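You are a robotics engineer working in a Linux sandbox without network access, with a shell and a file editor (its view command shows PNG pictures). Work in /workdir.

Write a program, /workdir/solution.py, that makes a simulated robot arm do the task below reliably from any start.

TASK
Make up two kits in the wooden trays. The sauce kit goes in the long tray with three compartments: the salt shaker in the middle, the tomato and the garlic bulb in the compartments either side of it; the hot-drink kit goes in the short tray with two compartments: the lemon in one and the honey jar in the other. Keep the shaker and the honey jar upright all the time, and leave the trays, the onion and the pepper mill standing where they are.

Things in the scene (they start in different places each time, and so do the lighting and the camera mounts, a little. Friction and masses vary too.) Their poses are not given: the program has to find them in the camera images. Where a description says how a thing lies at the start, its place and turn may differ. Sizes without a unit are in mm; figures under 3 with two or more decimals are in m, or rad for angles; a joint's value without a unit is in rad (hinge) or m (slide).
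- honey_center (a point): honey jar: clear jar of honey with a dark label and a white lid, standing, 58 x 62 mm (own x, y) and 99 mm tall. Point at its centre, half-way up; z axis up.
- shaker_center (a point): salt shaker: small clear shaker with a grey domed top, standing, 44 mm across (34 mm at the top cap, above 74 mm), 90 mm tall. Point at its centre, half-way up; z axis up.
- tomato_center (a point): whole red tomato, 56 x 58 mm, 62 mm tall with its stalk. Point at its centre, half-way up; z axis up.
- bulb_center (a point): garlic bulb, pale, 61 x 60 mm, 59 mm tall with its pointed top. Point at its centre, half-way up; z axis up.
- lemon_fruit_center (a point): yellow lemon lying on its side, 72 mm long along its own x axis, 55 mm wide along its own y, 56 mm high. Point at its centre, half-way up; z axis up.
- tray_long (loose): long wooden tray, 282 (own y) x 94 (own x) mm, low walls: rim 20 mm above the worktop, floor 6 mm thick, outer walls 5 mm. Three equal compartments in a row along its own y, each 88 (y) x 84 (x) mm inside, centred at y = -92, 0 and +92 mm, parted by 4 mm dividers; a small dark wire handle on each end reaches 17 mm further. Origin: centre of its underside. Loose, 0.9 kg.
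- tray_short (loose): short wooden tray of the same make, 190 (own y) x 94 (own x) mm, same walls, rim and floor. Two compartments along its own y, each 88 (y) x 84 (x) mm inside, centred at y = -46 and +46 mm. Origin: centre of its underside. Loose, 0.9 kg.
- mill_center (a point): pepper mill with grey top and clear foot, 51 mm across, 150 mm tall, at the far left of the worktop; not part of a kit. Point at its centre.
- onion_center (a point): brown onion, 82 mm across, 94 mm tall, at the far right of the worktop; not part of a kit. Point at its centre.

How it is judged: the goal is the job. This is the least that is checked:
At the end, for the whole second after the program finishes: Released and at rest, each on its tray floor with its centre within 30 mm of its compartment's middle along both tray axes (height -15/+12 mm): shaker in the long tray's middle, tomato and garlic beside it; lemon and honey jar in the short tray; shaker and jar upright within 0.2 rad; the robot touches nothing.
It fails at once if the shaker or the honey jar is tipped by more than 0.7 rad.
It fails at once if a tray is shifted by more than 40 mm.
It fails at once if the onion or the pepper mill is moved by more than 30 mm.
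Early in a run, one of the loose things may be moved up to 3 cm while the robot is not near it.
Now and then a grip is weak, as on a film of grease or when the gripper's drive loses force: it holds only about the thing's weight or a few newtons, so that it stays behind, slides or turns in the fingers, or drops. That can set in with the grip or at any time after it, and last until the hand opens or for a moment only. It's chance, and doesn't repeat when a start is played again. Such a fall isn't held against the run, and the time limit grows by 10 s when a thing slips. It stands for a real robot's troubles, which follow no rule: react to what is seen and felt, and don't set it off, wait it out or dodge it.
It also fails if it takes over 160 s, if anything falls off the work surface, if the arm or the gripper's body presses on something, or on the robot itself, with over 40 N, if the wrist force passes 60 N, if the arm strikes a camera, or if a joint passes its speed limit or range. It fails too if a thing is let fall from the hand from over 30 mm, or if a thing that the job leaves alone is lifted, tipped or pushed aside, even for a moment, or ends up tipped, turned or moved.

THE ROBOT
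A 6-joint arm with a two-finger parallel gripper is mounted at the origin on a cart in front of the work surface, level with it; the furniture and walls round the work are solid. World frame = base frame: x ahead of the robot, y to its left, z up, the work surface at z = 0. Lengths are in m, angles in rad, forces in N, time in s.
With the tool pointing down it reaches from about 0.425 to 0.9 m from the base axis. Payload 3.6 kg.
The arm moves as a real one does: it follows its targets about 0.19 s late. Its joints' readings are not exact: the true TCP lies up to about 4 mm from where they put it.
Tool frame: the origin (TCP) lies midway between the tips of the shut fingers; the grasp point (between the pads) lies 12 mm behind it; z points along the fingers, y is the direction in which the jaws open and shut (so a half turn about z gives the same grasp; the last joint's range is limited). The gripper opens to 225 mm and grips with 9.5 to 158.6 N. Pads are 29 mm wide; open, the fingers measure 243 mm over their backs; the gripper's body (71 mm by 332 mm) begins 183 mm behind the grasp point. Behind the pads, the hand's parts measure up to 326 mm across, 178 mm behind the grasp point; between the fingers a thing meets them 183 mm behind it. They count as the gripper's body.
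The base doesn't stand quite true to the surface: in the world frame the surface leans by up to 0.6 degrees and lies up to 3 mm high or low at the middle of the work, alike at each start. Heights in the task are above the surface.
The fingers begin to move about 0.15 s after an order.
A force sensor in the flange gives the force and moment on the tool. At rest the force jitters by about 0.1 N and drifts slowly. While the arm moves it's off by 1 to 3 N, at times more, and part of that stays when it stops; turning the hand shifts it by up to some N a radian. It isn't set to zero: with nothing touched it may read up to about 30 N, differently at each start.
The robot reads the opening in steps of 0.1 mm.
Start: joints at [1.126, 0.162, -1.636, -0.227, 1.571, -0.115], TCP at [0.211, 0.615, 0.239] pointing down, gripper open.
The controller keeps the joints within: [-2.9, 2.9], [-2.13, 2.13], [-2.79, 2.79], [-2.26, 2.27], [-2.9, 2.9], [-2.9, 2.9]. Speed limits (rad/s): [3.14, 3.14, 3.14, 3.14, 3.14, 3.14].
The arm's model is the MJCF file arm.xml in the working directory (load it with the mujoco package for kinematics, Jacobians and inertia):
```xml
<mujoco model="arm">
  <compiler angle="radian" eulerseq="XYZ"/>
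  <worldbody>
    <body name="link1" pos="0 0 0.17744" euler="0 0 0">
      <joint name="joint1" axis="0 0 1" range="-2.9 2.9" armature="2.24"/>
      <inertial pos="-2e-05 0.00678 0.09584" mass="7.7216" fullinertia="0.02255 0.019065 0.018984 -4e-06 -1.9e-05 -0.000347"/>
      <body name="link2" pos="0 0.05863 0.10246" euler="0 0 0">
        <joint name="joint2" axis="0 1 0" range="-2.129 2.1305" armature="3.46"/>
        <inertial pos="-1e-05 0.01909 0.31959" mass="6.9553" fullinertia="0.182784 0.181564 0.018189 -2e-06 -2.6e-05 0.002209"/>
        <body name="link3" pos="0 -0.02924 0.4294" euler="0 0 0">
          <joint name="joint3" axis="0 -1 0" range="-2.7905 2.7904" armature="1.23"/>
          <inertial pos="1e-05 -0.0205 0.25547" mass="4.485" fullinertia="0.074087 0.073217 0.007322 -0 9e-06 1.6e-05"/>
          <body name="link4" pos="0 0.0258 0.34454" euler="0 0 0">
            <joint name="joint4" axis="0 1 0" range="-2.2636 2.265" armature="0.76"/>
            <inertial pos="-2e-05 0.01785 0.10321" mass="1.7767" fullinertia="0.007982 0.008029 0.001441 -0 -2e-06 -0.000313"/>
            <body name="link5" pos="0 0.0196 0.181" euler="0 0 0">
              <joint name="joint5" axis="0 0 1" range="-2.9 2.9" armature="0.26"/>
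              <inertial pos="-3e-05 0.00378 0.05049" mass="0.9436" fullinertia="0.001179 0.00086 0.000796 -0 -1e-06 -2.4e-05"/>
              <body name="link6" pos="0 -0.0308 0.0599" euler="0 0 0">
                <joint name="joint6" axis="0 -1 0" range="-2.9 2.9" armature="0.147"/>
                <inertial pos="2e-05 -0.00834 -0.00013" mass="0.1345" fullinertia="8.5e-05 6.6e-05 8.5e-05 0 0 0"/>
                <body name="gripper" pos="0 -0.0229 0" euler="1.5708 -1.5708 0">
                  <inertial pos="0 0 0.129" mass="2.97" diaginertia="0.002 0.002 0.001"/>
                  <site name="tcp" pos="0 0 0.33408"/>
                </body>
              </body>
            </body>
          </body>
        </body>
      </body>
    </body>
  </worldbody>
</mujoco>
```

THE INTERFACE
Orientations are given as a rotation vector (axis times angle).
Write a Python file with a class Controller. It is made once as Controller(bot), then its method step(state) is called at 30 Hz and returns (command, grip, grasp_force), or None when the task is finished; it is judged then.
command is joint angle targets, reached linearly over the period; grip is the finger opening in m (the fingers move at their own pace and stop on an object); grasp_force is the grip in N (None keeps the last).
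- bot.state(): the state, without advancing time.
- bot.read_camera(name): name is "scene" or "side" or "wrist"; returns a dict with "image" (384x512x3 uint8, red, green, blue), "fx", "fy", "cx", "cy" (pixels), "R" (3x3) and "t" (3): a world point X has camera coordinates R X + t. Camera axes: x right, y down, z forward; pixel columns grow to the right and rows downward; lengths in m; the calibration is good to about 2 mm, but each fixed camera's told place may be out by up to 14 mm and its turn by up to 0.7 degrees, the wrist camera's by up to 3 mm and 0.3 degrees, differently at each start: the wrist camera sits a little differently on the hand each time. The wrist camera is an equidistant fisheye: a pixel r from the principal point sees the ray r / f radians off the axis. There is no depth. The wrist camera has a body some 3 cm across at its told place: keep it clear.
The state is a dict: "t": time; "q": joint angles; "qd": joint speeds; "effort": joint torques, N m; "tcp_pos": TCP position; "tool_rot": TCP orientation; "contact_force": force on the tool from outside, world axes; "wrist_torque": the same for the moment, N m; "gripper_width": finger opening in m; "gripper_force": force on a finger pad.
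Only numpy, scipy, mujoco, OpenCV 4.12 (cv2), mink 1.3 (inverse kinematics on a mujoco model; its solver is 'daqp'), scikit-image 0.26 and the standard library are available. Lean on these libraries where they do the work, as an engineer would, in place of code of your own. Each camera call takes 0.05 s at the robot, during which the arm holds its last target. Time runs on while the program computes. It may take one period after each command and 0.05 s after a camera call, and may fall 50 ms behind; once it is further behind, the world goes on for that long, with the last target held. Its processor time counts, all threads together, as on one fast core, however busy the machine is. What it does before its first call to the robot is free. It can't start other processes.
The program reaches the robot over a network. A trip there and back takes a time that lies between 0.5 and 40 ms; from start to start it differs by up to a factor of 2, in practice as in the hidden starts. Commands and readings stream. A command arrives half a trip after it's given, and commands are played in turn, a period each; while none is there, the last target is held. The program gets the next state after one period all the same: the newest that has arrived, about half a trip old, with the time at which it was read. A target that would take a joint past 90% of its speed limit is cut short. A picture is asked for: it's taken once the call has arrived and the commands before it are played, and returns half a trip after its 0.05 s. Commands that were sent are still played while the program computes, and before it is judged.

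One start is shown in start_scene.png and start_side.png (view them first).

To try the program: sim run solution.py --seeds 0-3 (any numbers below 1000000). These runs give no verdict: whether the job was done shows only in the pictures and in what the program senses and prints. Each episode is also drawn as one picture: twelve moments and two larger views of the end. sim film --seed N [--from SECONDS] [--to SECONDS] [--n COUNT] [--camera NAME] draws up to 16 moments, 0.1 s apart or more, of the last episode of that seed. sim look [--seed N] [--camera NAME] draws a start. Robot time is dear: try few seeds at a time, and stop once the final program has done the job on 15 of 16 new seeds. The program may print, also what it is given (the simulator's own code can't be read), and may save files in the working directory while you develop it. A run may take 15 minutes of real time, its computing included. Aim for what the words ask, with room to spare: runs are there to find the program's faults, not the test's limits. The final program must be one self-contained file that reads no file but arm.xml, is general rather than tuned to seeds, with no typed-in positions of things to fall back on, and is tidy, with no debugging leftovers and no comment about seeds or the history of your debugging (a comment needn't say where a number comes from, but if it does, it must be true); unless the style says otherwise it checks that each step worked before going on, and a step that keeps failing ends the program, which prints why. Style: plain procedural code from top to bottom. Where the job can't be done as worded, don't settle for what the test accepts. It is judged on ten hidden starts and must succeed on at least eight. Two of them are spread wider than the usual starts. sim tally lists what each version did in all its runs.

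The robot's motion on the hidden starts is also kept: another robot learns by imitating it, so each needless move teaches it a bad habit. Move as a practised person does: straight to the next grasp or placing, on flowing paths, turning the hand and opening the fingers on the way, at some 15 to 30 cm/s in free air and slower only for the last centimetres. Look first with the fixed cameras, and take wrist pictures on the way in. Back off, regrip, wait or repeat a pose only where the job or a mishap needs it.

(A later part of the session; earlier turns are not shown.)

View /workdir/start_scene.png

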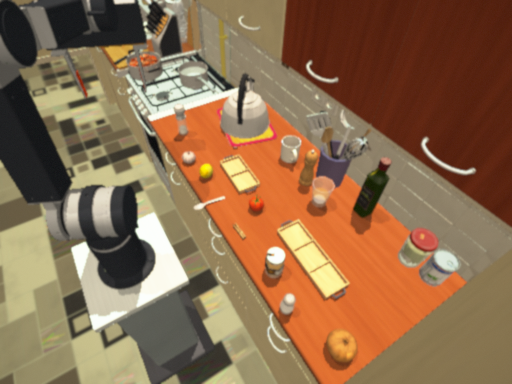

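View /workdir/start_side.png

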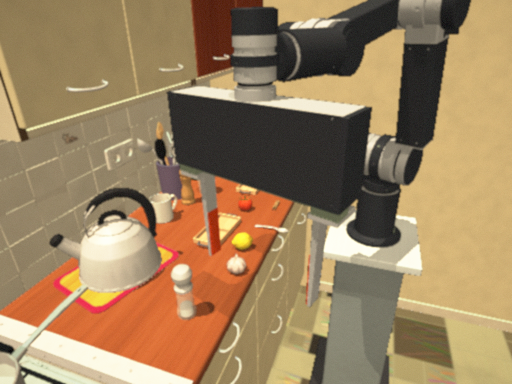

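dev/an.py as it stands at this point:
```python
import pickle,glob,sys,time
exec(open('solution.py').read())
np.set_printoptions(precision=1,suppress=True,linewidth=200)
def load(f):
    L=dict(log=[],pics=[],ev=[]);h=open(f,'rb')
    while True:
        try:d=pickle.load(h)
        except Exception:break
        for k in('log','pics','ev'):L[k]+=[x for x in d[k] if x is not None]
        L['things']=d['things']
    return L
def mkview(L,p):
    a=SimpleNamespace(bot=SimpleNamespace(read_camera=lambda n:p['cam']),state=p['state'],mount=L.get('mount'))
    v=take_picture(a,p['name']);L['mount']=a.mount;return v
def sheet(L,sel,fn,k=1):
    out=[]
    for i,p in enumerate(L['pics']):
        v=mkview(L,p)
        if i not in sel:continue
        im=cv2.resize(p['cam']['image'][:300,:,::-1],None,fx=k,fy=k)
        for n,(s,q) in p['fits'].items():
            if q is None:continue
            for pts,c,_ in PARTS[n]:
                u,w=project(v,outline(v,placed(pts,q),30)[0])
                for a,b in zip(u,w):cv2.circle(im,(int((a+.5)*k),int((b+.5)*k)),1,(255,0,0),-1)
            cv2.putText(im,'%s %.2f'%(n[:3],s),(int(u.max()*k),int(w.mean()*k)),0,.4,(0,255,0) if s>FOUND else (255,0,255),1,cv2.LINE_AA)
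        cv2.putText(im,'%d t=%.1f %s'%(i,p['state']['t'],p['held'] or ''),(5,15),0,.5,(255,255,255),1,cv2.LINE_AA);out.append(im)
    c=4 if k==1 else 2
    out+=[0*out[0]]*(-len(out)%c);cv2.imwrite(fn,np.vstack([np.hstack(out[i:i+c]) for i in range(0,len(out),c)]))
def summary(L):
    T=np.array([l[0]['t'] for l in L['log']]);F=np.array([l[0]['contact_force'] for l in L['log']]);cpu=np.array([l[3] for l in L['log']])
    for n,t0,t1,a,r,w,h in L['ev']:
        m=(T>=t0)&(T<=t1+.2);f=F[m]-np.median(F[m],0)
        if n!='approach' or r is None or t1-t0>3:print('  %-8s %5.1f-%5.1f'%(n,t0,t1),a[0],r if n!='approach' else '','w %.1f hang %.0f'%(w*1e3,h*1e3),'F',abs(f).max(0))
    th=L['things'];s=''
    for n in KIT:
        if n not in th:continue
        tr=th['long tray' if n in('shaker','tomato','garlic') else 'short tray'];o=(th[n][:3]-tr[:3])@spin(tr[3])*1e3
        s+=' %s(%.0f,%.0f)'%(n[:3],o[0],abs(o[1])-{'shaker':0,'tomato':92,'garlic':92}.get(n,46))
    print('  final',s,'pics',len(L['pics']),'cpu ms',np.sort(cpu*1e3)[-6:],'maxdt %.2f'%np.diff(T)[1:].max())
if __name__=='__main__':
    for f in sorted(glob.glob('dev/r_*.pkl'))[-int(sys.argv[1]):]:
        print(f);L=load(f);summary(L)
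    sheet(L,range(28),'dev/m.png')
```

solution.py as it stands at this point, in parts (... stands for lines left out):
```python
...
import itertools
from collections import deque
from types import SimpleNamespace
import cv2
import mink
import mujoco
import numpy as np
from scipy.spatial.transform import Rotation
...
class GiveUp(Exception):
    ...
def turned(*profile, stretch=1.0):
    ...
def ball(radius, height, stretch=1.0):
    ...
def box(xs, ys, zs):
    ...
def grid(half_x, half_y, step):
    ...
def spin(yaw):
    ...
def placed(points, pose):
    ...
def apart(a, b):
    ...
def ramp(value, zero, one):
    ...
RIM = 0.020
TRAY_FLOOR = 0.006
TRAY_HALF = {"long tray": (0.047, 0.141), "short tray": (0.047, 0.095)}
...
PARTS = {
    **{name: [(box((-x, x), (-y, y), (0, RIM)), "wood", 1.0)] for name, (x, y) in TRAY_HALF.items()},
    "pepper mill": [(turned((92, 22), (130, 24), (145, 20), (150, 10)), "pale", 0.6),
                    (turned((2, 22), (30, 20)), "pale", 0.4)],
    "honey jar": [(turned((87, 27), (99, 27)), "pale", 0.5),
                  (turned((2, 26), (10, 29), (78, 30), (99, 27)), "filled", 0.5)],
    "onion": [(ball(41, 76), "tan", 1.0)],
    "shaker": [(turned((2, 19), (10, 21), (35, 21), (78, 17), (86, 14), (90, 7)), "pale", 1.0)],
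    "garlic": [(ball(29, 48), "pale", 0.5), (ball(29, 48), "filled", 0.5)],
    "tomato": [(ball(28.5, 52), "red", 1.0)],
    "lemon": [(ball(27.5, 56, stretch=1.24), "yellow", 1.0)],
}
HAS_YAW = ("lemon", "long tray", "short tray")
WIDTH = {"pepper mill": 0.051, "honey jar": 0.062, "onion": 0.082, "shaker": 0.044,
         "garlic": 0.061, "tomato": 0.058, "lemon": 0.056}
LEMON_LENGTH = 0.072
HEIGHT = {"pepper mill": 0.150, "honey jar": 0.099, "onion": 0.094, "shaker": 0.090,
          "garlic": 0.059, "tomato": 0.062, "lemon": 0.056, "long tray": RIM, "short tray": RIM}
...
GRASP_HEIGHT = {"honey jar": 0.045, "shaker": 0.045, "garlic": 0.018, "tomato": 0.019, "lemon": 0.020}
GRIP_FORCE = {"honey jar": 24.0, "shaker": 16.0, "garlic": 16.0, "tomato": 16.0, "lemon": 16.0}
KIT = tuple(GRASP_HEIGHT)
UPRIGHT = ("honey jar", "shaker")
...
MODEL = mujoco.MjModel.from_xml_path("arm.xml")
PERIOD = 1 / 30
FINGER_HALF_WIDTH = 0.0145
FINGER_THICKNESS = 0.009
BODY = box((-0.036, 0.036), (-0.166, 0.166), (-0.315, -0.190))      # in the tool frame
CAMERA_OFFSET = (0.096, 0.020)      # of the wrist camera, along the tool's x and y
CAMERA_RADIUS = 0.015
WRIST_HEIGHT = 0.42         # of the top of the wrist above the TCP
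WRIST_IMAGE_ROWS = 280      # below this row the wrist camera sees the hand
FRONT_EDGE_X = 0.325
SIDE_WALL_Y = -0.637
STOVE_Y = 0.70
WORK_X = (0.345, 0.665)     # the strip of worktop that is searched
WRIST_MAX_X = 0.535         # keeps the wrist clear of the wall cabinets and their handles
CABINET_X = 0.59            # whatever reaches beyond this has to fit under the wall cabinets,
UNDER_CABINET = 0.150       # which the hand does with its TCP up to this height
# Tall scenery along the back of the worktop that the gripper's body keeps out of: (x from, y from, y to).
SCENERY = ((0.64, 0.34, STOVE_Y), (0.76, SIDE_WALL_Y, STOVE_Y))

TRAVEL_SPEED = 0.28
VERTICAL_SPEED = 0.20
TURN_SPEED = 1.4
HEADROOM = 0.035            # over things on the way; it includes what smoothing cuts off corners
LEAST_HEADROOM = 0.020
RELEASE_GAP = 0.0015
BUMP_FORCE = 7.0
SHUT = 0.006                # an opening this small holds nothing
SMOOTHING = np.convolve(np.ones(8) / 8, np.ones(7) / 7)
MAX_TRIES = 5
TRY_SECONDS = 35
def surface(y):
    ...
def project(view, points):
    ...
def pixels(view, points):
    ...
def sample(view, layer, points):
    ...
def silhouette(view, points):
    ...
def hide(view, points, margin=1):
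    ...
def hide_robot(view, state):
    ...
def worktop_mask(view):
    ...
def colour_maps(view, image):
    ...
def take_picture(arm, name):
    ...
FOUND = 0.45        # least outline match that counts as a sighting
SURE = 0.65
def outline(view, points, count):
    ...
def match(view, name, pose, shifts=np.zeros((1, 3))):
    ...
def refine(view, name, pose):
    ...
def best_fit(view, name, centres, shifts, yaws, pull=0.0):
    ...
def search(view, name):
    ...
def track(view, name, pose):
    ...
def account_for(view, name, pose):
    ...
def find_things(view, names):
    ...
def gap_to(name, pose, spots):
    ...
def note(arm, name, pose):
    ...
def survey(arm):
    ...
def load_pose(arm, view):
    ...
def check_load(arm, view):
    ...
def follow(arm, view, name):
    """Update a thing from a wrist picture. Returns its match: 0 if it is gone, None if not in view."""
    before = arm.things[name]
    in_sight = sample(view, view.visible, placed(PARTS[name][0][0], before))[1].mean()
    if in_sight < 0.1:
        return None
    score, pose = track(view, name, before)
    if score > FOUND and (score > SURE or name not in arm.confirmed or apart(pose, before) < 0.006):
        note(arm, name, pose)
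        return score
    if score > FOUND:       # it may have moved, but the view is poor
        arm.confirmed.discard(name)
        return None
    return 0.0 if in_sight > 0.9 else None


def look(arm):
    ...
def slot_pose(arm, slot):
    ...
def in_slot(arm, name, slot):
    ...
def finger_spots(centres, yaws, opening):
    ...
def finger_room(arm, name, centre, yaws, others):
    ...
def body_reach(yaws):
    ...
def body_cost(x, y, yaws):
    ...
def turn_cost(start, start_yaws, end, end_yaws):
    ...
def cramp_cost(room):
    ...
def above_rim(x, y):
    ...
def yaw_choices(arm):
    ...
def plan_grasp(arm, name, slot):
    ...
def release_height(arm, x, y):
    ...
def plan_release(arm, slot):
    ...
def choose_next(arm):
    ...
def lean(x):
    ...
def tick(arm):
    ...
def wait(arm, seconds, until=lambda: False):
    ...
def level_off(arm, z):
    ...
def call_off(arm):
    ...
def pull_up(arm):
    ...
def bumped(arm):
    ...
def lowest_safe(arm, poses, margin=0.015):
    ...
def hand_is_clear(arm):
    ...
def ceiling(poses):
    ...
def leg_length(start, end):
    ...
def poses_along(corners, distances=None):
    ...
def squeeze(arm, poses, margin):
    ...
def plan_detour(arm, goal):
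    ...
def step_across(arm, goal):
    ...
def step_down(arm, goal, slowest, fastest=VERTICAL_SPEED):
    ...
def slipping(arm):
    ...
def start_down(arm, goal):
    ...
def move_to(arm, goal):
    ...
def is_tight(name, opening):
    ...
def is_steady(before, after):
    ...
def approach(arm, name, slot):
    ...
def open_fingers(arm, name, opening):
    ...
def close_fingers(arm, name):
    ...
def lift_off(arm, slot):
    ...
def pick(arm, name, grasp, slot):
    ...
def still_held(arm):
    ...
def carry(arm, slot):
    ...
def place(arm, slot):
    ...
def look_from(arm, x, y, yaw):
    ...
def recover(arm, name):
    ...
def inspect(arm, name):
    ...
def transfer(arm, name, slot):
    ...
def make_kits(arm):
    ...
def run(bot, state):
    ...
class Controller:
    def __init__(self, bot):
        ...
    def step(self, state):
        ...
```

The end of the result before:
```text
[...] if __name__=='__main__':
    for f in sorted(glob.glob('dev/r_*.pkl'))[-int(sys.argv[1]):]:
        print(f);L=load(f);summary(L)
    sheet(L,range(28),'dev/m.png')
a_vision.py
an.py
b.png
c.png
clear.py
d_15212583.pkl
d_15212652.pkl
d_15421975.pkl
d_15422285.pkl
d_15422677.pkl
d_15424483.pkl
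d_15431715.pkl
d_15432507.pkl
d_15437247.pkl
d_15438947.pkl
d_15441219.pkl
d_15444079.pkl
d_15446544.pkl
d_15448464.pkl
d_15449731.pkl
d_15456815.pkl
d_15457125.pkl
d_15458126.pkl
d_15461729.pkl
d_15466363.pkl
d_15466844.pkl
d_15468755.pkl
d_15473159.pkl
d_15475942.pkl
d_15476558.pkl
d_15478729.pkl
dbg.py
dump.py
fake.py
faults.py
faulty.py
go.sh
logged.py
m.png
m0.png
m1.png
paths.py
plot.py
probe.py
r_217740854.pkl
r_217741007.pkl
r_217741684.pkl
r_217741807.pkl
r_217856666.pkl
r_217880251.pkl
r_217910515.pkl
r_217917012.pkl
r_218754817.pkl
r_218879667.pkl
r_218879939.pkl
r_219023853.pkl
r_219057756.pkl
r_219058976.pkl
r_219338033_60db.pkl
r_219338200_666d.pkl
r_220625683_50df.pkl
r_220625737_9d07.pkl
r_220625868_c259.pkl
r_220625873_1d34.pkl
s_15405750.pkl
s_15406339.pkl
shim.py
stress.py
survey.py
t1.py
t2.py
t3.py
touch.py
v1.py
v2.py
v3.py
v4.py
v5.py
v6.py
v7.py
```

```bash
cd /workdir && cat dev/shim.py; cat > dev/lem.py <<'E'
import sys
sys.argv=['x']+sys.argv[1:]
src=open('dev/an.py').read().split("if __name__")[0]
exec(src)
np.set_printoptions(precision=3,suppress=True)
for f in sorted(glob.glob('dev/r_*.pkl'))[-int(sys.argv[1]):]:
    L=load(f);print(f)
    for n in sys.argv[2:]:
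        t_pick=min([e[1] for e in L['ev'] if e[0]=='pick' and e[3][0]==n] or [99])
        for i,p in enumerate(L['pics']):
            if n in p['fits'] and p['state']['t']<t_pick+.1 and p['fits'][n][1] is not None:
                s,q=p['fits'][n]
                print('  ',n,i,p['name'],'t %.1f'%p['state']['t'],'s %.2f'%s,q[[0,1]],'yaw %.2f'%(q[3]%np.pi),'d %.2f'%apart(p['state']['tcp_pos'],q))
E
python dev/lem.py 14 lemon
```

```bash
cd /workdir && python dev/lem.py 14 garlic
```

```text

import pickle as _pk, time as _tm, os as _os
_L=dict(log=[],pics=[],ev=[]);_A=[None]
_tp=take_picture
def take_picture(arm,name):
    _A[0]=arm;b=arm.bot
    class B:
        def read_camera(s,n):
            c=b.read_camera(n);_L['pics'].append(dict(name=n,cam=c,state=arm.state,held=arm.held,hang=arm.hang,prior={k:v.copy() for k,v in arm.things.items()},fits={}));return c
    arm.bot=B();v=_tp(arm,name);arm.bot=b;return v
_tr=track
def track(view,name,pose):
    r=_tr(view,name,pose);_L['pics'][-1]['fits'][name]=r;return r
_ft=find_things
def find_things(view,names):
    r=_ft(view,names);_L['pics'][-1]['fits'].update(r);return r
def _w(n):
    f=globals()[n]
    def g(arm,*a):
        t=arm.state['t'];r=yield from f(arm,*a)
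        _L['ev'].append((n,t,arm.state['t'],a,r,arm.state['gripper_width'],arm.hang));return r
    globals()[n]=g
for _n in('approach','pick','place','recover'):_w(_n)
_C=Controller
class Controller(_C):
    def step(s,st):
        if s.job is None: s.fn='/workdir/dev/r_%d_%s.pkl'%(_tm.time()*1000%1e9,_os.urandom(2).hex())  ;print(s.fn)
        t=_tm.process_time();r=_C.step(s,st);a=_A[0]
        _L['log'].append((st,a.lead.copy(),a.grip,_tm.process_time()-t,a.held,a.hang))
        _L['things']=dict(a.things)
        if len(_L['log'])==1: s.f=open(s.fn,'wb')
        _pk.dump(_L,s.f);s.f.flush()
        for k in('log','pics','ev'):_L[k]=[]
        _L['log']=[None]
        return r
dev/r_217910515.pkl
   lemon 0 scene t 0.0 s 1.00 [ 0.396 -0.168] yaw 0.84 d 0.80
   lemon 7 wrist t 7.7 s 0.79 [ 0.384 -0.173] yaw 0.69 d 0.43
   lemon 8 wrist t 7.9 s 0.77 [ 0.385 -0.173] yaw 0.90 d 0.43
   lemon 9 wrist t 9.9 s 0.61 [ 0.385 -0.174] yaw 0.96 d 0.41
   lemon 13 wrist t 14.3 s 1.00 [ 0.385 -0.174] yaw 0.80 d 0.17
   lemon 14 wrist t 14.4 s 1.00 [ 0.385 -0.175] yaw 0.79 d 0.19
   lemon 15 wrist t 17.3 s 1.00 [ 0.385 -0.175] yaw 0.80 d 0.19
   lemon 16 wrist t 17.8 s 0.85 [ 0.386 -0.175] yaw 0.84 d 0.19
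   lemon 17 wrist t 19.3 s 0.56 [ 0.385 -0.174] yaw 0.94 d 0.19
   lemon 18 wrist t 20.4 s 0.63 [ 0.385 -0.175] yaw 0.78 d 0.08
   lemon 19 wrist t 22.2 s 0.60 [ 0.384 -0.176] yaw 0.74 d 0.10
   lemon 22 wrist t 24.8 s 1.00 [ 0.385 -0.175] yaw 0.78 d 0.04
dev/r_217917012.pkl
   lemon 0 scene t 0.0 s 1.00 [0.521 0.101] yaw 0.27 d 0.60
   lemon 1 side t 0.0 s 0.48 [0.667 0.598] yaw 0.45 d 0.46
   lemon 8 wrist t 6.3 s 0.69 [0.516 0.107] yaw 0.05 d 0.25
   lemon 9 wrist t 7.0 s 1.00 [0.516 0.108] yaw 0.10 d 0.13
   lemon 10 wrist t 7.2 s 1.00 [0.516 0.11 ] yaw 0.08 d 0.12
   lemon 11 wrist t 9.3 s 1.00 [0.517 0.11 ] yaw 0.08 d 0.12
   lemon 12 wrist t 10.5 s 1.00 [0.518 0.109] yaw 0.06 d 0.18
   lemon 13 wrist t 12.2 s 1.00 [0.517 0.112] yaw 0.09 d 0.22
   lemon 14 wrist t 12.8 s 0.94 [0.517 0.109] yaw 0.17 d 0.33
   lemon 18 wrist t 16.6 s 0.83 [0.519 0.115] yaw 0.15 d 0.32
   lemon 19 wrist t 18.1 s 0.94 [0.516 0.114] yaw 0.09 d 0.29
   lemon 20 wrist t 18.7 s 0.94 [0.515 0.11 ] yaw 0.11 d 0.30
   lemon 21 wrist t 20.6 s 0.49 [0.517 0.115] yaw 3.11 d 0.32
   lemon 22 wrist t 21.6 s 1.00 [0.517 0.111] yaw 0.08 d 0.18
   lemon 23 wrist t 23.2 s 1.00 [0.518 0.112] yaw 0.07 d 0.16
   lemon 24 wrist t 23.8 s 1.00 [0.521 0.114] yaw 0.06 d 0.04
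dev/r_218754817.pkl
   lemon 0 scene t 0.0 s 1.00 [ 0.392 -0.48 ] yaw 0.87 d 1.11
   lemon 17 wrist t 17.7 s 0.91 [ 0.404 -0.476] yaw 0.77 d 0.02
   lemon 18 wrist t 17.9 s 1.00 [ 0.406 -0.475] yaw 0.94 d 0.01
dev/r_218879667.pkl
   lemon 0 scene t 0.0 s 1.00 [0.36  0.335] yaw 1.78 d 0.32
   lemon 1 side t 0.0 s 1.00 [0.392 0.344] yaw 1.89 d 0.33
   lemon 3 wrist t 1.4 s 0.35 [0.375 0.339] yaw 1.72 d 0.19
   lemon 4 wrist t 2.2 s 0.86 [0.375 0.336] yaw 2.04 d 0.04
   lemon 5 wrist t 2.5 s 0.93 [0.375 0.336] yaw 2.04 d 0.02
dev/r_218879939.pkl
   lemon 0 scene t 0.0 s 0.99 [0.489 0.04 ] yaw 0.87 d 0.64
   lemon 1 side t 0.0 s 0.99 [0.475 0.068] yaw 0.70 d 0.61
   lemon 8 wrist t 7.0 s 0.49 [0.492 0.041] yaw 0.66 d 0.12
   lemon 9 wrist t 7.6 s 1.00 [0.493 0.043] yaw 0.65 d 0.02
dev/r_219023853.pkl
   lemon 0 scene t 0.0 s 1.00 [ 0.427 -0.008] yaw 0.45 d 0.66
   lemon 1 side t 0.0 s 0.76 [ 0.437 -0.01 ] yaw 0.88 d 0.66
   lemon 7 wrist t 6.0 s 1.00 [0.419 0.   ] yaw 0.24 d 0.08
   lemon 8 wrist t 6.6 s 1.00 [0.419 0.   ] yaw 0.32 d 0.20
   lemon 9 wrist t 8.2 s 1.00 [0.419 0.   ] yaw 0.32 d 0.24
   lemon 10 wrist t 8.3 s 1.00 [0.419 0.   ] yaw 0.33 d 0.25
   lemon 15 wrist t 13.5 s 0.76 [ 0.419 -0.001] yaw 0.27 d 0.32
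   lemon 16 wrist t 14.2 s 0.95 [0.419 0.001] yaw 0.37 d 0.22
   lemon 17 wrist t 16.0 s 0.85 [ 0.419 -0.   ] yaw 0.29 d 0.21
   lemon 20 wrist t 19.8 s 1.00 [0.42  0.002] yaw 0.31 d 0.02
dev/r_219057756.pkl
   lemon 0 scene t 0.0 s 1.00 [0.408 0.352] yaw 0.56 d 0.33
   lemon 1 side t 0.0 s 0.99 [0.382 0.347] yaw 0.08 d 0.32
   lemon 3 wrist t 1.3 s 0.94 [0.4   0.335] yaw 0.20 d 0.19
   lemon 4 wrist t 2.1 s 0.93 [0.401 0.335] yaw 0.25 d 0.03
dev/r_219058976.pkl
   lemon 0 scene t 0.0 s 0.99 [0.456 0.312] yaw 0.01 d 0.39
   lemon 1 side t 0.0 s 0.47 [0.67  0.586] yaw 0.68 d 0.46
   lemon 3 wrist t 1.7 s 0.93 [0.467 0.32 ] yaw 0.04 d 0.19
   lemon 4 wrist t 2.5 s 0.99 [0.469 0.319] yaw 2.93 d 0.03
dev/r_219338033_60db.pkl
   lemon 0 scene t 0.0 s 0.98 [ 0.479 -0.048] yaw 1.23 d 0.71
   lemon 1 side t 0.0 s 0.75 [ 0.495 -0.057] yaw 1.96 d 0.73
   lemon 9 wrist t 7.8 s 1.00 [ 0.495 -0.042] yaw 1.55 d 0.36
   lemon 10 wrist t 8.1 s 1.00 [ 0.495 -0.043] yaw 1.58 d 0.37
   lemon 11 wrist t 10.1 s 0.84 [ 0.494 -0.043] yaw 1.53 d 0.37
   lemon 12 wrist t 12.0 s 1.00 [ 0.493 -0.045] yaw 1.54 d 0.07
   lemon 13 wrist t 12.6 s 0.88 [ 0.493 -0.045] yaw 1.53 d 0.21
   lemon 14 wrist t 14.2 s 0.53 [ 0.493 -0.044] yaw 1.59 d 0.25
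   lemon 15 wrist t 14.8 s 1.00 [ 0.492 -0.045] yaw 1.57 d 0.29
   lemon 16 wrist t 16.6 s 0.53 [ 0.492 -0.043] yaw 1.55 d 0.31
   lemon 17 wrist t 17.0 s 0.43 [ 0.493 -0.043] yaw 1.54 d 0.33
   lemon 19 wrist t 19.8 s 1.00 [ 0.492 -0.044] yaw 1.54 d 0.11
   lemon 20 wrist t 21.6 s 1.00 [ 0.491 -0.044] yaw 1.55 d 0.09
   lemon 21 wrist t 22.0 s 1.00 [ 0.491 -0.044] yaw 1.57 d 0.13
dev/r_219338200_666d.pkl
   lemon 0 scene t 0.0 s 0.98 [0.515 0.411] yaw 0.23 d 0.37
   lemon 1 side t 0.0 s 0.76 [0.509 0.41 ] yaw 2.62 d 0.36
   lemon 2 wrist t 0.0 s 1.00 [0.511 0.403] yaw 3.07 d 0.37
   lemon 3 wrist t 2.3 s 1.00 [0.511 0.406] yaw 2.90 d 0.04
dev/r_220625683_50df.pkl
   lemon 0 scene t 0.0 s 0.98 [0.406 0.45 ] yaw 1.07 d 0.26
   lemon 1 side t 0.0 s 1.00 [0.407 0.436] yaw 1.35 d 0.27
   lemon 2 wrist t 0.0 s 0.56 [0.412 0.447] yaw 0.78 d 0.26
   lemon 3 wrist t 1.8 s 1.00 [0.414 0.446] yaw 1.00 d 0.03
dev/r_220625737_9d07.pkl
   lemon 0 scene t 0.0 s 1.00 [ 0.439 -0.176] yaw 3.05 d 0.82
   lemon 8 wrist t 7.2 s 0.74 [ 0.412 -0.145] yaw 2.99 d 0.36
   lemon 9 wrist t 9.3 s 0.63 [ 0.413 -0.149] yaw 2.73 d 0.38
   lemon 12 wrist t 12.9 s 0.88 [ 0.413 -0.151] yaw 3.06 d 0.04
dev/r_220625868_c259.pkl
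   lemon 0 scene t 0.0 s 0.96 [0.463 0.266] yaw 1.03 d 0.43
   lemon 1 side t 0.0 s 0.47 [0.474 0.296] yaw 2.32 d 0.41
   lemon 3 wrist t 1.8 s 1.00 [0.471 0.276] yaw 1.00 d 0.18
   lemon 4 wrist t 2.4 s 0.93 [0.473 0.277] yaw 0.98 d 0.03
dev/r_220625873_1d34.pkl
   lemon 0 scene t 0.0 s 1.00 [0.419 0.224] yaw 1.55 d 0.44
   lemon 1 side t 0.0 s 1.00 [0.403 0.249] yaw 1.83 d 0.41
   lemon 6 wrist t 6.6 s 0.64 [0.417 0.234] yaw 1.17 d 0.11
   lemon 7 wrist t 7.9 s 1.00 [0.416 0.239] yaw 1.70 d 0.01
   lemon 8 wrist t 8.4 s 1.00 [0.415 0.239] yaw 1.71 d 0.01
```

```text
dev/r_217910515.pkl
   garlic 0 scene t 0.0 s 1.00 [ 0.373 -0.364] yaw 0.00 d 0.99
   garlic 13 wrist t 14.3 s 0.88 [ 0.378 -0.374] yaw 0.00 d 0.04
   garlic 14 wrist t 14.4 s 0.97 [ 0.378 -0.374] yaw 0.00 d 0.01
dev/r_217917012.pkl
   garlic 0 scene t 0.0 s 1.00 [ 0.402 -0.197] yaw 0.00 d 0.83
   garlic 12 wrist t 10.5 s 0.52 [ 0.403 -0.19 ] yaw 0.00 d 0.14
   garlic 13 wrist t 12.2 s 0.44 [ 0.399 -0.186] yaw 0.00 d 0.10
   garlic 14 wrist t 12.8 s 0.89 [ 0.402 -0.189] yaw 0.00 d 0.04
   garlic 15 wrist t 13.4 s 1.00 [ 0.402 -0.189] yaw 0.00 d 0.17
   garlic 16 wrist t 13.7 s 1.00 [ 0.403 -0.187] yaw 0.00 d 0.20
   garlic 17 wrist t 15.8 s 1.00 [ 0.404 -0.184] yaw 0.00 d 0.20
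   garlic 19 wrist t 18.1 s 0.29 [ 0.401 -0.184] yaw 0.00 d 0.12
   garlic 20 wrist t 18.7 s 1.00 [ 0.401 -0.186] yaw 0.00 d 0.03
dev/r_218754817.pkl
   garlic 0 scene t 0.0 s 1.00 [0.383 0.15 ] yaw 0.00 d 0.50
   garlic 1 side t 0.0 s 0.98 [0.422 0.159] yaw 0.00 d 0.50
   garlic 3 wrist t 2.3 s 0.91 [0.402 0.167] yaw 0.00 d 0.23
   garlic 4 wrist t 3.9 s 0.88 [0.401 0.166] yaw 0.00 d 0.24
   garlic 5 wrist t 4.5 s 1.00 [0.402 0.163] yaw 0.00 d 0.18
   garlic 6 wrist t 4.8 s 1.00 [0.402 0.165] yaw 0.00 d 0.16
   garlic 7 wrist t 7.2 s 0.98 [0.399 0.163] yaw 0.00 d 0.04
dev/r_218879667.pkl
   garlic 0 scene t 0.0 s 1.00 [ 0.376 -0.164] yaw 0.00 d 0.80
   garlic 1 side t 0.0 s 0.63 [ 0.406 -0.147] yaw 0.00 d 0.79
   garlic 9 wrist t 7.2 s 0.79 [ 0.36  -0.165] yaw 0.00 d 0.36
   garlic 10 wrist t 9.0 s 0.76 [ 0.362 -0.166] yaw 0.00 d 0.33
   garlic 11 wrist t 9.6 s 0.60 [ 0.361 -0.161] yaw 0.00 d 0.35
   garlic 12 wrist t 11.2 s 0.39 [ 0.36  -0.165] yaw 0.00 d 0.37
   garlic 13 wrist t 12.1 s 0.95 [ 0.36  -0.165] yaw 0.00 d 0.16
   garlic 14 wrist t 13.7 s 0.96 [ 0.362 -0.165] yaw 0.00 d 0.12
   garlic 15 wrist t 14.6 s 0.88 [ 0.364 -0.166] yaw 0.00 d 0.14
   garlic 16 wrist t 14.8 s 0.90 [ 0.363 -0.165] yaw 0.00 d 0.16
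   garlic 17 wrist t 16.7 s 0.91 [ 0.362 -0.164] yaw 0.00 d 0.18
   garlic 18 wrist t 17.5 s 0.89 [ 0.362 -0.164] yaw 0.00 d 0.12
   garlic 19 wrist t 20.1 s 0.87 [ 0.363 -0.164] yaw 0.00 d 0.12
   garlic 20 wrist t 20.4 s 0.85 [ 0.364 -0.164] yaw 0.00 d 0.18
   garlic 21 wrist t 22.0 s 0.87 [ 0.361 -0.163] yaw 0.00 d 0.22
   garlic 22 wrist t 22.9 s 0.93 [ 0.36  -0.161] yaw 0.00 d 0.03
dev/r_218879939.pkl
   garlic 0 scene t 0.0 s 0.80 [0.392 0.347] yaw 0.00 d 0.32
   garlic 1 side t 0.0 s 0.92 [0.377 0.371] yaw 0.00 d 0.30
   garlic 3 wrist t 1.7 s 0.88 [0.379 0.35 ] yaw 0.00 d 0.08
   garlic 4 wrist t 2.3 s 1.00 [0.379 0.351] yaw 0.00 d 0.07
   garlic 5 wrist t 2.5 s 1.00 [0.378 0.351] yaw 0.00 d 0.10
   garlic 6 wrist t 4.6 s 1.00 [0.378 0.352] yaw 0.00 d 0.10
   garlic 7 wrist t 5.4 s 1.00 [0.379 0.351] yaw 0.00 d 0.21
   garlic 8 wrist t 7.0 s 0.94 [0.378 0.352] yaw 0.00 d 0.26
   garlic 9 wrist t 7.6 s 1.00 [0.38  0.352] yaw 0.00 d 0.32
   garlic 13 wrist t 13.1 s 0.94 [0.378 0.354] yaw 0.00 d 0.04
dev/r_219023853.pkl
   garlic 0 scene t 0.0 s 1.00 [ 0.409 -0.369] yaw 0.00 d 1.00
   garlic 11 wrist t 9.0 s 0.88 [ 0.387 -0.368] yaw 0.00 d 0.05
   garlic 12 wrist t 9.3 s 0.94 [ 0.387 -0.368] yaw 0.00 d 0.02
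dev/r_219057756.pkl
   garlic 0 scene t 0.0 s 0.97 [0.411 0.201] yaw 0.00 d 0.46
   garlic 1 side t 0.0 s 0.91 [0.384 0.205] yaw 0.00 d 0.44
   garlic 4 wrist t 2.1 s 1.00 [0.405 0.191] yaw 0.00 d 0.17
   garlic 5 wrist t 3.9 s 1.00 [0.405 0.19 ] yaw 0.00 d 0.13
   garlic 8 wrist t 6.5 s 1.00 [0.405 0.19 ] yaw 0.00 d 0.04
dev/r_219058976.pkl
   garlic 0 scene t 0.0 s 1.00 [0.386 0.162] yaw 0.00 d 0.49
   garlic 1 side t 0.0 s 0.92 [0.394 0.173] yaw 0.00 d 0.48
   garlic 3 wrist t 1.7 s 0.94 [0.399 0.17 ] yaw 0.00 d 0.30
   garlic 4 wrist t 2.5 s 1.00 [0.402 0.17 ] yaw 0.00 d 0.18
   garlic 5 wrist t 4.2 s 0.80 [0.404 0.17 ] yaw 0.00 d 0.16
   garlic 8 wrist t 7.0 s 1.00 [0.402 0.169] yaw 0.00 d 0.04
dev/r_219338033_60db.pkl
   garlic 0 scene t 0.0 s 1.00 [ 0.404 -0.344] yaw 0.00 d 0.98
   garlic 12 wrist t 12.0 s 1.00 [ 0.419 -0.341] yaw 0.00 d 0.23
   garlic 13 wrist t 12.6 s 1.00 [ 0.419 -0.343] yaw 0.00 d 0.13
   garlic 14 wrist t 14.2 s 0.63 [ 0.419 -0.344] yaw 0.00 d 0.13
   garlic 15 wrist t 14.8 s 0.94 [ 0.418 -0.344] yaw 0.00 d 0.03
dev/r_219338200_666d.pkl
   garlic 0 scene t 0.0 s 1.00 [0.392 0.165] yaw 0.00 d 0.48
   garlic 1 side t 0.0 s 0.89 [0.393 0.171] yaw 0.00 d 0.48
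   garlic 3 wrist t 2.3 s 1.00 [0.392 0.164] yaw 0.00 d 0.25
   garlic 4 wrist t 4.1 s 0.44 [0.393 0.164] yaw 0.00 d 0.26
   garlic 5 wrist t 5.8 s 0.60 [0.392 0.164] yaw 0.00 d 0.14
   garlic 6 wrist t 6.7 s 0.88 [0.392 0.164] yaw 0.00 d 0.03
dev/r_220625683_50df.pkl
   garlic 0 scene t 0.0 s 1.00 [ 0.403 -0.172] yaw 0.00 d 0.81
   garlic 14 wrist t 14.8 s 1.00 [ 0.412 -0.17 ] yaw 0.00 d 0.09
   garlic 15 wrist t 16.4 s 1.00 [ 0.413 -0.17 ] yaw 0.00 d 0.10
   garlic 16 wrist t 17.0 s 0.98 [ 0.412 -0.17 ] yaw 0.00 d 0.02
dev/r_220625737_9d07.pkl
   garlic 0 scene t 0.0 s 1.00 [ 0.435 -0.002] yaw 0.00 d 0.66
   garlic 1 side t 0.0 s 1.00 [ 0.442 -0.   ] yaw 0.00 d 0.66
   garlic 7 wrist t 7.0 s 1.00 [0.426 0.008] yaw 0.00 d 0.21
   garlic 8 wrist t 7.2 s 1.00 [0.427 0.008] yaw 0.00 d 0.21
   garlic 9 wrist t 9.3 s 1.00 [0.427 0.007] yaw 0.00 d 0.22
   garlic 12 wrist t 12.9 s 0.86 [0.429 0.002] yaw 0.00 d 0.13
   garlic 13 wrist t 14.7 s 1.00 [0.429 0.004] yaw 0.00 d 0.15
   garlic 16 wrist t 17.1 s 1.00 [0.426 0.001] yaw 0.00 d 0.24
   garlic 17 wrist t 18.9 s 0.88 [0.427 0.005] yaw 0.00 d 0.26
   garlic 20 wrist t 22.6 s 0.88 [0.427 0.004] yaw 0.00 d 0.04
dev/r_220625868_c259.pkl
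   garlic 0 scene t 0.0 s 1.00 [ 0.411 -0.209] yaw 0.00 d 0.85
   garlic 8 wrist t 6.8 s 0.81 [ 0.419 -0.198] yaw 0.00 d 0.40
   garlic 12 wrist t 11.6 s 1.00 [ 0.42  -0.198] yaw 0.00 d 0.17
   garlic 13 wrist t 13.4 s 1.00 [ 0.423 -0.2  ] yaw 0.00 d 0.18
   garlic 14 wrist t 14.3 s 0.63 [ 0.425 -0.201] yaw 0.00 d 0.13
   garlic 16 wrist t 16.6 s 0.98 [ 0.422 -0.2  ] yaw 0.00 d 0.03
dev/r_220625873_1d34.pkl
   garlic 0 scene t 0.0 s 1.00 [ 0.419 -0.01 ] yaw 0.00 d 0.66
   garlic 1 side t 0.0 s 0.96 [0.404 0.026] yaw 0.00 d 0.62
   garlic 12 wrist t 13.7 s 0.93 [0.417 0.007] yaw 0.00 d 0.03
   garlic 13 wrist t 13.8 s 1.00 [0.418 0.007] yaw 0.00 d 0.01
```

```bash
cd /workdir && python - <<'E'
s=open('solution.py').read()
s=s.replace("""    score, pose = track(view, name, before)
    if score > FOUND and (score > SURE""","""    score, pose = track(view, name, before)
    if name == "lemon" and score < 0.8:     # part of its outline says little about its turn
        pose[3] = before[3]
    if score > FOUND and (score > SURE""")
s=s.replace("SCENERY = ((0.64,","SCENERY = ((0.63,")
open('solution.py','w').write(s)
E
sed -n 1,200p dev/stress.py; nproc
```

```bash
cd /workdir && python - <<'E'
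import ast,re
s=open('solution.py').read()
print(max(len(l) for l in s.splitlines()), len(s.splitlines()))
t=ast.parse(s)
names=[n.name for n in t.body if isinstance(n,(ast.FunctionDef,ast.ClassDef))]+[x.id for n in t.body if isinstance(n,ast.Assign) for x in n.targets if isinstance(x,ast.Name)]
print('unused',[n for n in names if len(re.findall(r'\b'+n+r'\b',s))<2])
for f in t.body:
    if isinstance(f,ast.FunctionDef):
        st={n.id for n in ast.walk(f) if isinstance(n,ast.Name) and isinstance(n.ctx,ast.Store)}|{a.arg for a in f.args.args}
        ld={n.id for n in ast.walk(f) if isinstance(n,ast.Name) and isinstance(n.ctx,ast.Load)}
        if st-ld-{'_'}: print(f.name,st-ld-{'_'})
E
```

```text
import pickle,glob,sys,time,io,contextlib
exec(open('solution.py').read())
np.set_printoptions(precision=0,suppress=True)
d=pickle.load(open(sorted(glob.glob('dev/d_*.pkl'))[0],'rb'))
def layout(r,wide):
    while True:
        W={'pepper mill':[r.uniform(.39,.48),r.uniform(.5,.57),0,0],'onion':[r.uniform(.4,.52),r.uniform(-.57,-.5),0,0]};W={k:np.array(v,float) for k,v in W.items()}
        for n in ['long tray','short tray',*KIT]:
            for _ in range(300):
                p=np.array([r.uniform(.45,.55+.02*wide),r.uniform(-.33,.3),0,r.normal()*.4] if n in TRAY_HALF else [r.uniform(.375,.54+.02*wide),r.uniform(-.47-.02*wide,.44),0,r.uniform(-3,3)])
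                if n in TRAY_HALF:
                    pts=placed(grid(TRAY_HALF[n][0],TRAY_HALF[n][1]+.017,.01),p)[:,:2];rad=0
                    if pts[:,0].min()<.35 or pts[:,0].max()>.625+.02*wide:continue
                else:
                    pts=p[None,:2];rad=WIDTH[n]/2+.008*(n=='lemon')
                    if np.hypot(*p[:2])<.41:continue
                if all(gap_to(m,q,pts).min()-rad>(.02 if wide else .028) for m,q in W.items()):W[n]=p;break
            else:break
        else:
            for p in W.values():p[2]=surface(p[1])
            return W
def one(seed,wide,drops):
    global look,survey
    r=np.random.default_rng(seed);W=layout(r,wide);A=[None];bias=np.r_[r.uniform(-.02,.02,2),0,0];held=[None,0,0];det=[0]
    def survey(arm):
        A[0]=arm
        for n,p in W.items():
            if n not in arm.things:note(arm,n,p+bias)
    def look(arm):
        s=arm.state;R=Rotation.from_rotvec(s['tool_rot']).as_matrix();seen={}
        for n,p in W.items():
            e=(p[:3]-s['tcp_pos'])@R
            if n!=arm.held and -.12<e[0]<.26 and abs(e[1])<.33:note(arm,n,p+np.r_[r.normal(size=2)*.001,0,0]);seen[n]=.9
        arm.confirmed|=set(seen);arm.looked_at=s['t'];return seen
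    c=Controller(None);st=dict(d['state']);D=mujoco.MjData(MODEL);q1=st['q'].copy();q=q1.copy();gq=deque([.225]*4);k=0;m=dict(cab=1,wall=1,wrist=1,fing=(1,),load=(1,),kettle=1);tm=0;qd=0;out=io.StringIO();q6=0
    while k<4000:
        t=time.process_time()
        with contextlib.redirect_stdout(out):res=c.step(st)
        if k:tm=max(tm,time.process_time()-t)
        if res is None:break
        k+=1;q1+=(res[0]-q1)*.25;dq=(q1-q)*.27;q=q+dq;qd=max(qd,abs(dq).max()*30);det[0]+=bool(A[0].waypoints);q6=max(q6,abs(q[5]))
        D.qpos[:]=q;mujoco.mj_kinematics(MODEL,D);p=D.site_xpos[0].copy();R=D.site_xmat[0].reshape(3,3);yaw=np.arctan2(R[1,0],R[0,0])
        gq.append(res[1]);w=st['gripper_width'];w+=np.clip(gq.popleft()-w,-.0045,.0045)
        near=held[0] or next((n for n in KIT if apart(W[n],p)<.012 and p[2]<W[n][2]+HEIGHT[n]-.01),None);f=0
        if near and w<=WIDTH[near]-.002:
            w=WIDTH[near]-.002;f=res[2]
            if not held[0]:held[:]=near,p[2]-W[near][2],yaw-W[near][3]
            W[near]=np.r_[p[:2],p[2]-held[1],yaw-held[2]]
            if drops and W[near][2]>.04 and r.random()<.004:
                while True:
                    g=np.r_[np.clip(p[0]+r.normal()*.05,.36,.62),np.clip(p[1]+r.normal()*.08,-.5,.5),0,r.uniform(-3,3)]
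                    if apart(g,p)>.02 and all(gap_to(n,x,g[:2])>WIDTH[near]/2+.003 for n,x in W.items() if n!=near):break
                g[2]=surface(g[1]);W[near]=g;held[0]=None
        elif held[0]:
            n=held[0];held[0]=None;m['drop']=max(m.get('drop',0),W[n][2]-surface(p[1])-.006);W[n][2]=surface(p[1])+.006
        st=dict(st,t=k/30,q=q,tcp_pos=p,gripper_width=w,gripper_force=f,tool_rot=Rotation.from_matrix(R).as_rotvec())
        B=np.vstack([BODY,box((.081,.111),(.005,.035),(-.308,))])@R.T+p
        m['wall']=min(m['wall'],B[:,1].min()+.637);m['cab']=min(m['cab'],np.maximum(.62-B[:,0],.475+surface(B[:,1])-B[:,2]).min())
        E=np.linspace(B[:8],B[[7,6,5,4,3,2,1,0]],7).reshape(-1,3)
        m['kettle']=min(m['kettle'],np.maximum(np.hypot(E[:,0]-.72,E[:,1]-.46)-.09,E[:,2]-.26).min())
        top=p-.435*R[:,2];m['wrist']=min(m['wrist'],max(.585-top[0]-.038,.475-top[2]))
        sp=finger_spots(p,yaw,w)
        for n,x in W.items():
            if n==held[0] or (n in KIT and apart(x,p)<.013):continue
            e=max(gap_to(n,x,sp).min(),p[2]-x[2]-HEIGHT[n])
            if n not in TRAY_HALF or e<.002:m['fing']=min(m['fing'],(e,n,k))
            if held[0] and not(n in TRAY_HALF and gap_to(n,x,p[:2])==0):
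                h=held[0];ring=placed(PARTS[h][-1][0],W[h]);e=np.maximum(gap_to(n,x,ring[:,:2]),ring[:,2]-x[2]-HEIGHT[n]).min();m['load']=min(m['load'],(e,h,n,k))
    o=out.getvalue();bad=('Both' not in o) or min(m['cab'],m['wall'],m['wrist'],m['kettle'])<.006 or m['fing'][0]<.003 or m['load'][0]<.004 or qd>2.5 or q6>2.85 or m['drop']>.012
    if bad:print(seed,wide,k/30,{a:(round(b*1e3) if not isinstance(b,tuple) else (round(b[0]*1e3),)+b[1:]) for a,b in m.items()},'qd %.1f q6 %.1f'%(qd,q6),repr(o[-120:]))
    return k/30,tm,det[0]>0,bad
if __name__=='__main__':
    a=int(sys.argv[1]);R=np.array([one(s,int(sys.argv[2]),int(sys.argv[3])) for s in range(a,a+int(sys.argv[4]))]);print(sys.argv[1:],'mean/max time %.1f %.1f cpu %.3f detours %d bad %d'%(R[:,0].mean(),R[:,0].max(),R[:,1].max(),R[:,2].sum(),R[:,3].sum()))
4
```

```text
115 1076
unused ['Controller']
```

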